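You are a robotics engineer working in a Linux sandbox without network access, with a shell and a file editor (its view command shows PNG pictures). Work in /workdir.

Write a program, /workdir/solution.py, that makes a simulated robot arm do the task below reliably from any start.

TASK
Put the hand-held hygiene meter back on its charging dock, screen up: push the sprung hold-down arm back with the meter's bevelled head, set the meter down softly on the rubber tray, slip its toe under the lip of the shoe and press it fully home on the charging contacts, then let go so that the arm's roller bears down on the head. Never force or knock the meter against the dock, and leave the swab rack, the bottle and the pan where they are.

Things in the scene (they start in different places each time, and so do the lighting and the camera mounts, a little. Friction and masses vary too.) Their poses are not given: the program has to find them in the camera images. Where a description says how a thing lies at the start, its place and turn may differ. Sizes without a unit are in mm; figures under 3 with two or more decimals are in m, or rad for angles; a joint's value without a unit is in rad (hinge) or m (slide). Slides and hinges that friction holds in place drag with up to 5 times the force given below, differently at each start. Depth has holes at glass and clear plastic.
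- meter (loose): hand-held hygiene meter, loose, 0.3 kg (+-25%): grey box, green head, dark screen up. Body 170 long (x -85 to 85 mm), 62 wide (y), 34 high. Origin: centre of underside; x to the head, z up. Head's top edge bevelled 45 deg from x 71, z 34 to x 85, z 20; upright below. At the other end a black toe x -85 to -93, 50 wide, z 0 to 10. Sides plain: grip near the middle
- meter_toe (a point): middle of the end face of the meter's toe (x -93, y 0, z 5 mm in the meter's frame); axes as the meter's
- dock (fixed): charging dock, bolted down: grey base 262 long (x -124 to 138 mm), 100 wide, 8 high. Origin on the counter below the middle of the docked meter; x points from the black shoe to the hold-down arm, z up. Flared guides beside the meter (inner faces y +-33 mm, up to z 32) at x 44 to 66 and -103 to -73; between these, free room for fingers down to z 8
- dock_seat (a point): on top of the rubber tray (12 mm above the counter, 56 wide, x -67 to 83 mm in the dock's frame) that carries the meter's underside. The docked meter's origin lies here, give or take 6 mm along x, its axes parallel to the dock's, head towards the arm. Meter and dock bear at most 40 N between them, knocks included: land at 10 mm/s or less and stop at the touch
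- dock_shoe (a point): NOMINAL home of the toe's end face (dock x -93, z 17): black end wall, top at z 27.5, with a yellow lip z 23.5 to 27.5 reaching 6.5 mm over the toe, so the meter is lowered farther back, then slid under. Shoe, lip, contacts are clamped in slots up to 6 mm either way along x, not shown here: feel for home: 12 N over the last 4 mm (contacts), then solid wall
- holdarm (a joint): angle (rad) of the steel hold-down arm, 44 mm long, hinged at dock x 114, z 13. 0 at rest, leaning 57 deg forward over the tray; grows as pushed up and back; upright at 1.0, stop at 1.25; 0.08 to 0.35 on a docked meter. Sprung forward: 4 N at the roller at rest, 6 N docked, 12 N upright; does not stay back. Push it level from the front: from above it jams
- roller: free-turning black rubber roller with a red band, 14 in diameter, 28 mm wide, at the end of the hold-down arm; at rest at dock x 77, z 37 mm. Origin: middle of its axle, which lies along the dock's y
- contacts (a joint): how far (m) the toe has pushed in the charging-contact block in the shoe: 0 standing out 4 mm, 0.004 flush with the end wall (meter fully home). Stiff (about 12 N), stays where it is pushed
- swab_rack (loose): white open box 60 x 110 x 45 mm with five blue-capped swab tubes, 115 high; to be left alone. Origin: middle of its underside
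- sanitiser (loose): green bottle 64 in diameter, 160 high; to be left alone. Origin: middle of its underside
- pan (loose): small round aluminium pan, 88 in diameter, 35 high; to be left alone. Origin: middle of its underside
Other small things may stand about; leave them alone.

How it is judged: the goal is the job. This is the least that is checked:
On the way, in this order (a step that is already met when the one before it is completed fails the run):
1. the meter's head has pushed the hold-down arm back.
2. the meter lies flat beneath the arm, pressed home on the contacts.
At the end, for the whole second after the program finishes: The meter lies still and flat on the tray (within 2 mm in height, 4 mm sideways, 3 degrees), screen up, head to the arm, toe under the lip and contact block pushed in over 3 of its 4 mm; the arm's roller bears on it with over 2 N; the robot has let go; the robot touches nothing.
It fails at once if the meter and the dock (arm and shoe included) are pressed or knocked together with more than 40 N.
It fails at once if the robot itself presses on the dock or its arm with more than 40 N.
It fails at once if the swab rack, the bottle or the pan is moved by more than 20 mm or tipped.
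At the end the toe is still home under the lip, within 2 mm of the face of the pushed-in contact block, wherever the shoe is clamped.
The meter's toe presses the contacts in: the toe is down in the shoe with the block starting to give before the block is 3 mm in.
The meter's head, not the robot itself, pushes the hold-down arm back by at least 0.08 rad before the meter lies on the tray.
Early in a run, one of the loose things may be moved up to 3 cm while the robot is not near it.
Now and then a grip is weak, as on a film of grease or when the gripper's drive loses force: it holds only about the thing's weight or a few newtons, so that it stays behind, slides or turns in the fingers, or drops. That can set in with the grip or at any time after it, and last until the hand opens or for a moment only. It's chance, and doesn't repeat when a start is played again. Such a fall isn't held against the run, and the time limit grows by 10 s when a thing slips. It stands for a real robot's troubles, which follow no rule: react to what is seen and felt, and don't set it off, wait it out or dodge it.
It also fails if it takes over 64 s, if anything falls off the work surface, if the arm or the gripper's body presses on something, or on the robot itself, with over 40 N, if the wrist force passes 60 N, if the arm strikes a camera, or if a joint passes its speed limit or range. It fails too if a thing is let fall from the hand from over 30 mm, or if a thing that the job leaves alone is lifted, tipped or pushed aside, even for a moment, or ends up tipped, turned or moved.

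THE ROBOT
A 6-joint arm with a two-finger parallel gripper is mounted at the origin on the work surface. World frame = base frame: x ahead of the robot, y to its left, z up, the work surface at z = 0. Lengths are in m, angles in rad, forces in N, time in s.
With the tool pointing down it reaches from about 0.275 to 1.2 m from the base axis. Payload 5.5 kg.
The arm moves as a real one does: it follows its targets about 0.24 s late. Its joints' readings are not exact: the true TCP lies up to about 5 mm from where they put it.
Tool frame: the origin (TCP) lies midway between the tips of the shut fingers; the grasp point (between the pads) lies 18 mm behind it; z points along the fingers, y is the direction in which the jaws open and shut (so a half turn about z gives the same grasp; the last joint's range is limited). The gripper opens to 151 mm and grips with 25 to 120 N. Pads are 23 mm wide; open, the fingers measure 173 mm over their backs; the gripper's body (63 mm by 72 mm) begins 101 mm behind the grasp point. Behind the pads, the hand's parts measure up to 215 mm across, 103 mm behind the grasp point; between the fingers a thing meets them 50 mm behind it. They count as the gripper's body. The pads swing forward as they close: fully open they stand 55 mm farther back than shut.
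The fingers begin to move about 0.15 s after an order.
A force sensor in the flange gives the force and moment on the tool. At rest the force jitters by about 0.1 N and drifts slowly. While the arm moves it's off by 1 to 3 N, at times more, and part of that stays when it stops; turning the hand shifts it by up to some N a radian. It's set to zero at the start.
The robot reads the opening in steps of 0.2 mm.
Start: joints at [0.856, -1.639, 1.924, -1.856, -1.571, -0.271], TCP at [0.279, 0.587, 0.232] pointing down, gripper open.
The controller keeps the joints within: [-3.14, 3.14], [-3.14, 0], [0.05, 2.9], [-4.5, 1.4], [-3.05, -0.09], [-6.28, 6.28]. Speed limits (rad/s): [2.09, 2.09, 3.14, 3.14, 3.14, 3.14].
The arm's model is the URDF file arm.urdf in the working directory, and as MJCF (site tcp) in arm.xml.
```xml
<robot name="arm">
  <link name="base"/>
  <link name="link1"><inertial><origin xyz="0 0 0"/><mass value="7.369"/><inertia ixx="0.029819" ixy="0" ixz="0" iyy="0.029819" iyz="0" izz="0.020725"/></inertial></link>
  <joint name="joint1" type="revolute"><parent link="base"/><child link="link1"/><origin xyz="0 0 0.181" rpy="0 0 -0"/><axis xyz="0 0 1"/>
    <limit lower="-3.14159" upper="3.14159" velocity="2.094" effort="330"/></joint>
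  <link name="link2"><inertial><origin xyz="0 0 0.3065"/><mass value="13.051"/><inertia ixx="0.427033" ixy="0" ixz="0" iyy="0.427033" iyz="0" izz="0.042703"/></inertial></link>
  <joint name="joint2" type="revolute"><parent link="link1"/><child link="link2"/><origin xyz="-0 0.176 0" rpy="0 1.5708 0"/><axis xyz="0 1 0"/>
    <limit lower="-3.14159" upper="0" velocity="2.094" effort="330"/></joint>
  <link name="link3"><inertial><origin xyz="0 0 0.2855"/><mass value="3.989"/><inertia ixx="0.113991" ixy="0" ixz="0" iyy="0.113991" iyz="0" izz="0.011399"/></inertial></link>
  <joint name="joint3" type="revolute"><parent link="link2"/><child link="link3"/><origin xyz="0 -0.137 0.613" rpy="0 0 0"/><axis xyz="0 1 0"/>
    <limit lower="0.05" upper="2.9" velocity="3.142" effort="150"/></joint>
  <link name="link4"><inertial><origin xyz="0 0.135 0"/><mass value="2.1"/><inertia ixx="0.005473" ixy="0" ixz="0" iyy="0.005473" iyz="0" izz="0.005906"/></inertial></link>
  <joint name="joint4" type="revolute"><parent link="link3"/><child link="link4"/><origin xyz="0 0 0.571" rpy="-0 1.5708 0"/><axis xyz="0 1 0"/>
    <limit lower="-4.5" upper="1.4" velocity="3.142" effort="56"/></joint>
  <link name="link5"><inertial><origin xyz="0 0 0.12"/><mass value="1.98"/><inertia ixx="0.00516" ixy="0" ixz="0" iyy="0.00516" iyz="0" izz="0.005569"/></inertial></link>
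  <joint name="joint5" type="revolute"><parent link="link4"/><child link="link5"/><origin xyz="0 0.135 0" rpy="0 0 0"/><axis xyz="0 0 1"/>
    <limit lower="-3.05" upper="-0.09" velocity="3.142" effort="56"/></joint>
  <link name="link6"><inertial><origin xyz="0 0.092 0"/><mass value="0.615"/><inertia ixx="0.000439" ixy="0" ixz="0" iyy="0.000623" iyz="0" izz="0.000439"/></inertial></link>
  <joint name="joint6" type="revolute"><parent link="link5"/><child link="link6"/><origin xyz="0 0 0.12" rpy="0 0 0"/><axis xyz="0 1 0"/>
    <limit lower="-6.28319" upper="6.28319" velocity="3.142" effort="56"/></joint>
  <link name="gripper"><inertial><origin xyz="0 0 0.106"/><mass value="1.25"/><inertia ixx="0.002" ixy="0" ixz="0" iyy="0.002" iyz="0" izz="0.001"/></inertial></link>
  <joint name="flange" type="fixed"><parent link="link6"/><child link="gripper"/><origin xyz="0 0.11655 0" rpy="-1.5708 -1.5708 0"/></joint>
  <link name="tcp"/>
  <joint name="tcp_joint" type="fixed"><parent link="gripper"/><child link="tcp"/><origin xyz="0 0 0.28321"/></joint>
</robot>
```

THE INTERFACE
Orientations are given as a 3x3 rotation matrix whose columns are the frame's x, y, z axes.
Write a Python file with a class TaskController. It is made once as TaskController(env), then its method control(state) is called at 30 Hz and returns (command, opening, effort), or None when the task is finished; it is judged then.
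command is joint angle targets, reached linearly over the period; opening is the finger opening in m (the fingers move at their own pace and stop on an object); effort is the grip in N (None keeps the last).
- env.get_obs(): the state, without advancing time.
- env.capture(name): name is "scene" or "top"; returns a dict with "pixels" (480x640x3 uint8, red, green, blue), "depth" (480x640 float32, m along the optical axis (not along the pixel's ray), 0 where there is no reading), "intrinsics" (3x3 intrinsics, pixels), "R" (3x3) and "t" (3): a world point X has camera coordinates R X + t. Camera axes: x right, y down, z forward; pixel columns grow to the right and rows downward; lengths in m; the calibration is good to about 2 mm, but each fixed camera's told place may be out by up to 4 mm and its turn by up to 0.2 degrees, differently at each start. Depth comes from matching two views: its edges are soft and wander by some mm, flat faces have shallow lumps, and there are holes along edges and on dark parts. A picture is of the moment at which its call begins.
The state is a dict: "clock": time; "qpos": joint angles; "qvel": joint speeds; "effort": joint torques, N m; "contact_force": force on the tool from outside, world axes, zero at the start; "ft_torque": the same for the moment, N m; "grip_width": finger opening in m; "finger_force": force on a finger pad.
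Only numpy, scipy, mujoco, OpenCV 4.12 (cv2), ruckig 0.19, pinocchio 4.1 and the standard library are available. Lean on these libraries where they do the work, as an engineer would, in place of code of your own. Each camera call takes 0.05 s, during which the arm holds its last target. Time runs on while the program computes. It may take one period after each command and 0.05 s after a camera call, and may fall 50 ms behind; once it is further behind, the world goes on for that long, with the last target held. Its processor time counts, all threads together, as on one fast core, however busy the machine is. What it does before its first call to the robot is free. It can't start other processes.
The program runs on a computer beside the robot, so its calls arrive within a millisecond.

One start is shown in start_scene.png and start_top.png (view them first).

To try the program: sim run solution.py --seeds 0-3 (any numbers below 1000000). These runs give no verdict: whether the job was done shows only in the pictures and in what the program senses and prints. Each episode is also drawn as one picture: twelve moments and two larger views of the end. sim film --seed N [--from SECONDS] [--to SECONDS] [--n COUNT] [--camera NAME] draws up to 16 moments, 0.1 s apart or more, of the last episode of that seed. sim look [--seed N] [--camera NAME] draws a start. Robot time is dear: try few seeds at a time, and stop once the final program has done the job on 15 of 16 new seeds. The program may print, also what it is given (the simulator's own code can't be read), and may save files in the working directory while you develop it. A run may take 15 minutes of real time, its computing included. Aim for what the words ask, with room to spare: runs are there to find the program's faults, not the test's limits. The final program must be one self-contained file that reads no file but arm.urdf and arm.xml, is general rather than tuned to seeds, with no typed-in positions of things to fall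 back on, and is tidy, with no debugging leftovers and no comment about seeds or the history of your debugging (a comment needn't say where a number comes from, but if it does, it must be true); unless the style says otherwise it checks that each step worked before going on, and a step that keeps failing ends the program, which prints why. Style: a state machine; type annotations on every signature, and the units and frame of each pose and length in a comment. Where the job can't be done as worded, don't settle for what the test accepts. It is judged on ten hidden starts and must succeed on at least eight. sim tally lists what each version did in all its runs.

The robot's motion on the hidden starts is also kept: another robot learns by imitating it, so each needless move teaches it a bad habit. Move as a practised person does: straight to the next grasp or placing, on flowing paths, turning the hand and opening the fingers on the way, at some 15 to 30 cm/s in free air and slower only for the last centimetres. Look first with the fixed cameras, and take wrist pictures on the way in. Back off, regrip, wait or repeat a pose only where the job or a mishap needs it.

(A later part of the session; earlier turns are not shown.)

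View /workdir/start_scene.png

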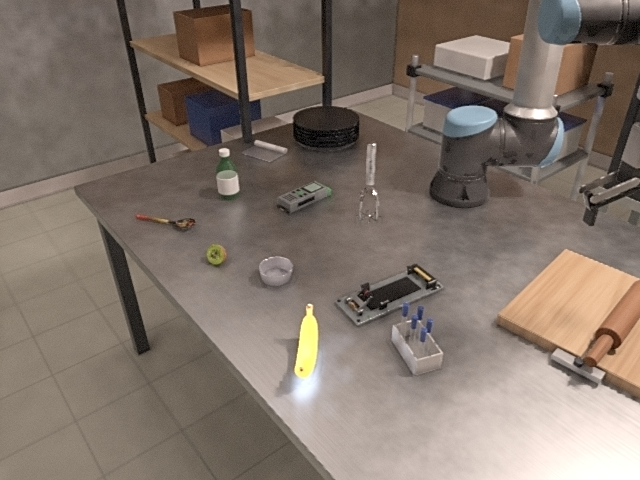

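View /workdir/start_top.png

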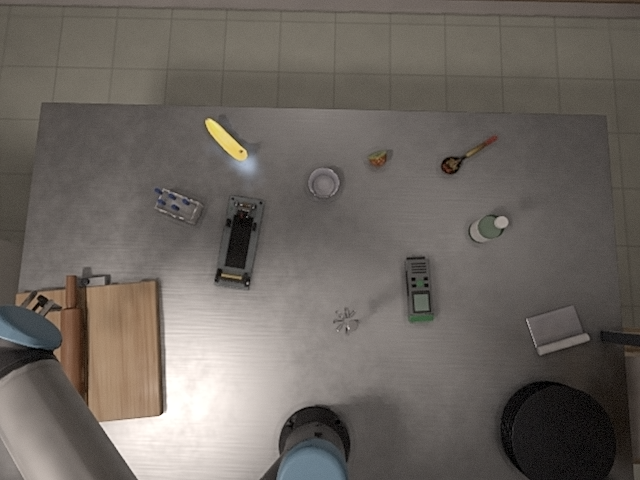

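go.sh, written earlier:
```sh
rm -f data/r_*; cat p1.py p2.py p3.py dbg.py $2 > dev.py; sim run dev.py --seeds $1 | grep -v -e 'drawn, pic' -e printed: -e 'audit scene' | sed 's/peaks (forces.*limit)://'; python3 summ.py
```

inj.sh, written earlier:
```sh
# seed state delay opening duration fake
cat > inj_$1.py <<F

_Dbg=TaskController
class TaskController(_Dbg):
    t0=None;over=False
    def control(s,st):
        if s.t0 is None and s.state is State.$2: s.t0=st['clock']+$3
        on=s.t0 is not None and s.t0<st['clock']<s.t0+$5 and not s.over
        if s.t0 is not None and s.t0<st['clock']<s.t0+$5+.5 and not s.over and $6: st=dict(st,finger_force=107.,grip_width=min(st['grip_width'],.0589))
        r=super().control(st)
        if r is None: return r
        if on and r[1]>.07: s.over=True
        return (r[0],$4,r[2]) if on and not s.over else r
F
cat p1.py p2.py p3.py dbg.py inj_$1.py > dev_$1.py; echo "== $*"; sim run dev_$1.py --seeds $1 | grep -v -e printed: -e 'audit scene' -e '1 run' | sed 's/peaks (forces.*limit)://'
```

```bash
cd /workdir; cat /tmp/bash_jobs.1000/12d46863046d/stdout | tail -n 20;  cat /tmp/bash_jobs.1000/12d46863046d/stderr | tail -n 20; sed -n 298,326p p3.py; cat an.py; timeout -s INT 40 python3 -u t9.py </dev/null 2>&1 | tail -n 40
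```

```text
    def creep(self, along: float, up: float) -> Motion:
        """Move for one period at these speeds (m/s, dock x and z), giving way sideways."""
        side = self.force(3)[Y]
        self.nudge(np.array([along, 0.0006 * (side - np.clip(side, -3.5, 3.5)), up]) * DT)
        yield from self.tick()

    def touch_down(self, slow_z: float, lowest_z: float, load: float) -> Generator[None, None, bool]:
        """Lower the meter until something bears it; False if it gets to `lowest_z` without.

        Heights are those of the meter's origin (m). Above `slow_z` it yields only to more than the
        hold-down arm's changing push; below, it goes at its slowest and stops at `load` N.
        """
        unloaded = self.force(5)[Z]
        while self.in_dock()[Z] > lowest_z:
            near = compose(self.hand.pose, self.held)[Z] < slow_z
            speed = 0.0035 if near or self.force()[Z] > 0.5 else 0.009
            yield from self.creep(0.0, -speed)
            unloaded = min(unloaded + 0.04 if near else np.inf, self.force(5)[Z])
            if self.force(1)[Z] > (unloaded + load if near else 7.0):
                self.nudge(np.array([0, 0, speed * 0.2]))
                return True
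        return False

    def dip_toe(self, angle: float) -> Motion:
        """Undo a tilt of `angle` rad (toe high) that the meter has taken in the fingers."""
        meter = relative(self.dock, compose(self.hand.pose, self.held))
        self.held[PITCH] += angle
        yield from self.move(self.hand_for(meter), 0.01)
        yield from self.pause(0.4)
import pickle,sys
from p1 import *
np.set_printoptions(precision=2,suppress=True,linewidth=200)
S=np.array([1e3,1e3,1e3,57.3,57.3,57.3])
def rd(n):
    D={'log':[],'shot':[],'fit':[],'meta':[]};f=open(n,'rb')
    while 1:
        try:k,v=pickle.load(f)
        except Exception:break
        D[k].append(v)
    D['meta']=D['meta'][0];return D
def table(D):
    d=D['meta']['dock'];R=to_se3(d).rotation;rows=[];t0=None;z0=None
    for s,st,c,a,h,z in D['log']:
        if z0 is None or (z!=z0).any(): z0=z;t0=st['ft_torque'];f0=z
        F=(st['contact_force']-z);T=st['ft_torque']-t0-np.cross([0,0,-.262],F)
        rows.append((s,st['clock'],relative(d,compose(c,h))*S,relative(d,compose(a,h))*S,F@R,T@R,st['grip_width']*1e3,st['finger_force']))
    return rows
if __name__=='__main__':
    D=rd(sys.argv[1])
    for f in D['fit']: print('%.1f'%f[0],*f[1:6],'%.2f %.2f'%f[6:])
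    if len(sys.argv)>2:
        for i,r in enumerate(table(D)):
            if r[0] in sys.argv[2].split(',') and i%int(sys.argv[3])==0: print(r[0],'%.2f'%r[1],r[2][:3],r[3][:5],r[4],r[5],'%.1f %.0f'%r[6:])
data/r_468_-286.pkl 16938 grip -0.000 reach 1 0.125 carry 3 0.069 0.110 s
Traceback (most recent call last):
  File "/workdir/t9.py", line 17, in <module>
    for p in c.obstacles[np.argsort(c.obstacles[:,2])]: cv2.circle(im,px(p),1,tuple(int(v) for v in cv2.applyColorMap(np.uint8([[min(255,p[2]*1000)]]),cv2.COLORMAP_TURBO)[0,0]),-1)
                                                                                                    ~~~~~~~~~~~~~~~~~^^^^^^^^^^^^^^^^^^^^^^^^^^^^^^^^^^^^^^^^^^^^^^^^^^^^^
KeyboardInterrupt
```

```bash
cd /workdir; python3 - <<'E'
s=open('t9.py').read()
a=s.index("    for p in c.obstacles[np.argsort");b=s.index("    for L,col")
s=s[:a]+"""    P=c.obstacles[np.argsort(c.obstacles[:,2])];C=cv2.applyColorMap(np.uint8(np.minimum(255,P[:,2:]*1000)),cv2.COLORMAP_TURBO)[:,0]
    im[np.clip(250-P[:,0]*250,0,239).astype(int),np.clip(190-P[:,1]*250,0,379).astype(int)]=C
"""+s[b:]
open('t9.py','w').write(s)
E
timeout -s INT 300 python3 -u t9.py </dev/null 2>&1 | tail -n 40
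```

View /workdir/pics/a.png

```text
data/r_468_-286.pkl 16938 grip -0.000 reach 1 0.125 carry 3 0.069 0.112 s
data/r_512_146.pkl 15670 grip 0.000 reach 1 0.127 carry 2 0.064 0.009 s
data/r_552_-105.pkl 14519 grip 0.000 reach 1 0.112 carry 2 0.065 0.018 s
data/r_571_-149.pkl 14752 grip 0.000 reach 1 0.127 carry 2 0.064 0.010 s
data/r_584_241.pkl 16989 grip -0.000 reach 1 0.128 carry 2 0.071 0.016 s
old/b_r_507_-299.pkl 14661 grip 0.000 reach 1 0.112 carry 2 0.066 0.018 s
old/b_r_544_294.pkl 15054 grip 0.000 reach 1 0.115 carry 2 0.065 0.021 s
old/b_r_546_-182.pkl 14879 grip 0.000 reach 1 0.127 carry 2 0.065 0.013 s
old/b_r_568_-119.pkl 16139 grip -0.000 reach 1 0.127 carry 2 0.066 0.006 s
old/b_r_572_190.pkl 15763 grip 0.000 reach 1 0.113 carry 2 0.066 0.018 s
old/b_r_576_-104.pkl 14277 grip 0.000 reach 1 0.113 carry 2 0.064 0.017 s
old/c_r_438_206.pkl 15923 grip 0.000 reach 1 0.114 carry 2 0.064 0.009 s
old/c_r_476_-323.pkl 14804 grip 0.000 reach 1 0.123 carry 2 0.115 0.015 s
old/c_r_515_105.pkl 17370 grip 0.000 reach 2 0.121 carry 2 0.066 0.016 s
old/c_r_544_-160.pkl 15237 grip 0.000 reach 1 0.114 carry 2 0.067 0.032 s
old/d_r_474_186.pkl 14902 grip -0.000 reach 2 0.113 carry 2 0.066 0.006 s
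old/d_r_492_-129.pkl 14633 grip 0.000 reach 1 0.122 carry 2 0.064 0.012 s
old/d_r_526_-216.pkl 14964 grip 0.000 reach 1 0.123 carry 2 0.065 0.008 s
old/r_522_203.pkl 15955 grip -0.000 reach 1 0.117 carry 2 0.069 0.016 s
old/r_527_221.pkl 16080 grip 0.000 reach 1 0.119 carry 2 0.065 0.032 s
```

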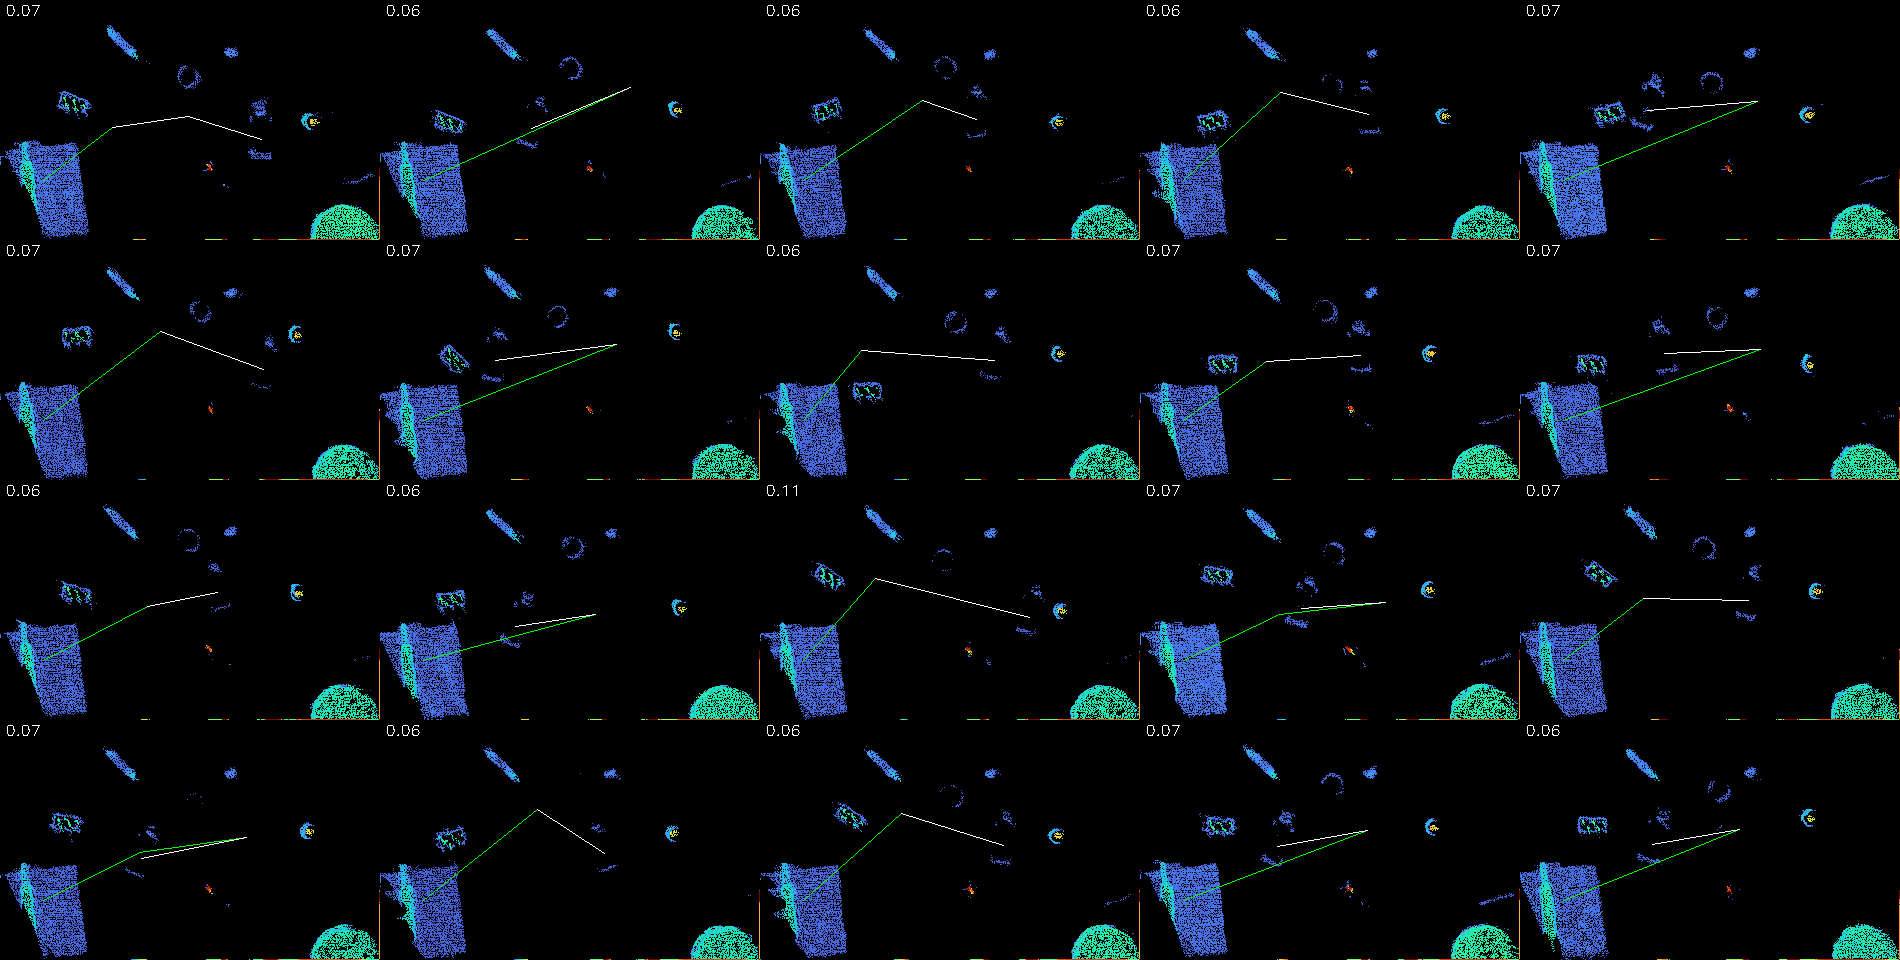

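```bash
cd /workdir; cat go.sh inj.sh; cat dbg.py; rm -f data/r_*; timeout 1500 sh go.sh 20 </dev/null; timeout 900 sh inj.sh 25 ALIGN 0 .07 .3 0 </dev/null
```

```text
rm -f data/r_*; cat p1.py p2.py p3.py dbg.py $2 > dev.py; sim run dev.py --seeds $1 | grep -v -e 'drawn, pic' -e printed: -e 'audit scene' | sed 's/peaks (forces.*limit)://'; python3 summ.py
# seed state delay opening duration fake
cat > inj_$1.py <<F

_Dbg=TaskController
class TaskController(_Dbg):
    t0=None;over=False
    def control(s,st):
        if s.t0 is None and s.state is State.$2: s.t0=st['clock']+$3
        on=s.t0 is not None and s.t0<st['clock']<s.t0+$5 and not s.over
        if s.t0 is not None and s.t0<st['clock']<s.t0+$5+.5 and not s.over and $6: st=dict(st,finger_force=107.,grip_width=min(st['grip_width'],.0589))
        r=super().control(st)
        if r is None: return r
        if on and r[1]>.07: s.over=True
        return (r[0],$4,r[2]) if on and not s.over else r
F
cat p1.py p2.py p3.py dbg.py inj_$1.py > dev_$1.py; echo "== $*"; sim run dev_$1.py --seeds $1 | grep -v -e printed: -e 'audit scene' -e '1 run' | sed 's/peaks (forces.*limit)://'


import pickle
AUDIT=True
np.set_printoptions(precision=2,suppress=True,linewidth=200)
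_S=np.array([1e3,1e3,1e3,57.3,57.3,57.3]);_Base=TaskController;_fit=fit;_me=[None]
def fit(look,views,guess,free,*a,**k):
    r=_fit(look,views,guess,free,*a,**k);s=_me[0]
    if s.state is not State.SURVEY: s.fits.append((s.obs['clock'],s.state.name,len(views),free,relative(s.dock,guess)*_S,relative(s.dock,r.pose)*_S,r.grey_match,r.green_match))
    return r
class _Env:
    def __init__(s,e,o): s.e=e;s.o=o
    def get_obs(s): return s.e.get_obs()
    def capture(s,n):
        c=s.e.capture(n);o=s.o;o.n=getattr(o,'n',0)+1
        if o.n>22: return c
        o.shots.append((o.obs['clock'],o.state.name,n,c,o.actual(),o.held.copy()));return c
class TaskController(_Base):
    def __init__(s,env):
        _me[0]=s;s.log=[];s.shots=[];s.fits=[];s.last=None;s.f=None;super().__init__(_Env(env,s));s.nshot=0
    def run(s):
        yield from super().run()
        print('END %.1f'%s.obs['clock'])
        if not AUDIT: return
        yield from s.travel(pose_of(s.hand.pose[0]-.12,s.hand.pose[1]+.25,.25,s.hand.pose[YAW]));yield from s.pause(.5)
        V=[s.view('top'),s.view('scene')];g=compose(s.dock,pose_of(s.home_x,z=TRAY_Z));h=pose_of(s.home_x,z=TRAY_Z)
        for n,v,fr in(('top',V[:1],(0,1,3)),('scene',V[1:],(0,1)),('both',V,tuple(range(6)))):
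            r=_fit(METER_LOOK,v,g,fr);print(' audit',n,(relative(s.dock,r.pose)-h)*_S,'%.2f %.2f'%(r.match,r.share))
        yield
    def control(s,st):
        r=super().control(st)
        if s.state is not s.last: print('%s %.1f'%(s.state.name,st['clock']),end='; ');s.last=s.state
        if s.state is not State.SURVEY:
            if s.f is None:
                n='/workdir/data/r_%d_%d.pkl'%(round(s.dock[0]*1e3),round(s.dock[1]*1e3));s.f=open(n,'wb');print(n,'home_x %.1f'%(s.home_x*1e3))
                pickle.dump(('meta',dict(dock=s.dock,shifts=s.shifts,home_x=s.home_x,meter=s.meter,obst=s.obstacles)),s.f)
            pickle.dump(('log',(s.state.name,st,s.hand.pose,s.actual(),s.held.copy(),s.zero.copy())),s.f)
            while s.shots: pickle.dump(('shot',s.shots.pop(0)),s.f)
            while s.fits: pickle.dump(('fit',s.fits.pop(0)),s.f)
            s.f.flush()
        return r
seed 20: ran (44.17 s, 0.4 s of it while the program computed)
   {'wrist_N': 25.64, 'joint_speed': 0.48}
    SURVEY 0.0; REACH 0.0; /workdir/data/r_468_-286.pkl home_x 0.3
    GRASP 3.6; CARRY 4.2; ALIGN 7.5; 7.5 s, ALIGN: the meter has slipped in the fingers
    SET_ASIDE 7.5; RELOCATE 12.0; GRASP 12.7; CARRY 13.3; ALIGN 16.6; 16.7 s, ALIGN: the meter has slipped in the fingers
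    SET_ASIDE 16.7; RELOCATE 21.1; GRASP 21.8; CARRY 22.4; 22.6 s, CARRY: the grip has weakened
    SET_ASIDE 22.6; RELOCATE 25.9; GRASP 26.5; CARRY 27.1; ALIGN 30.5; PUSH 30.5; LOWER 33.5; PRESS 36.4; RELEASE 38.8; VERIFY 40.1; The meter is docked.
    END 40.1
    DONE 40.1;  audit top [ 0.42 -1.52  0.   -0.28  0.    0.  ] 0.93 1.00
     audit both [ 0.39 -1.1   0.13 -0.33  0.06  0.62] 0.82 1.00
1 run
r_468_-286  h  0.3 al 1 [-0.1] pushY 0.8 0.00 roll -15.2 landx 10.4 z 13.0 Fy 4.7 Fland 12 plat 10.0 wall 17.5 @0.1
== 25 ALIGN 0 .07 .3 0
seed 25: ran (30.87 s, 0.46 s of it while the program computed)
   {'wrist_N': 17.8, 'joint_speed': 0.28}
    SURVEY 0.0; REACH 0.0; /workdir/data/r_507_96.pkl home_x -3.4
    GRASP 5.9; CARRY 6.5; ALIGN 9.6; PUSH 9.6; 9.9 s, PUSH: the grip has weakened
    SET_DOWN 9.9; RELOCATE 12.8; REACH 13.4; GRASP 14.5; CARRY 15.6; ALIGN 17.0; PUSH 17.1; LOWER 19.9; PRESS 23.0; RELEASE 25.6; VERIFY 26.9; The meter is docked.
    END 26.9
    DONE 26.9;  audit top [-0.47 -0.9   0.    1.04 -0.    0.  ] 0.96 1.00
     audit both [-0.58 -1.06 -0.27  0.79  0.11 -0.56] 0.95 1.00
seed 25 drawn, picture: /workdir/pics/film_41_25.png
```

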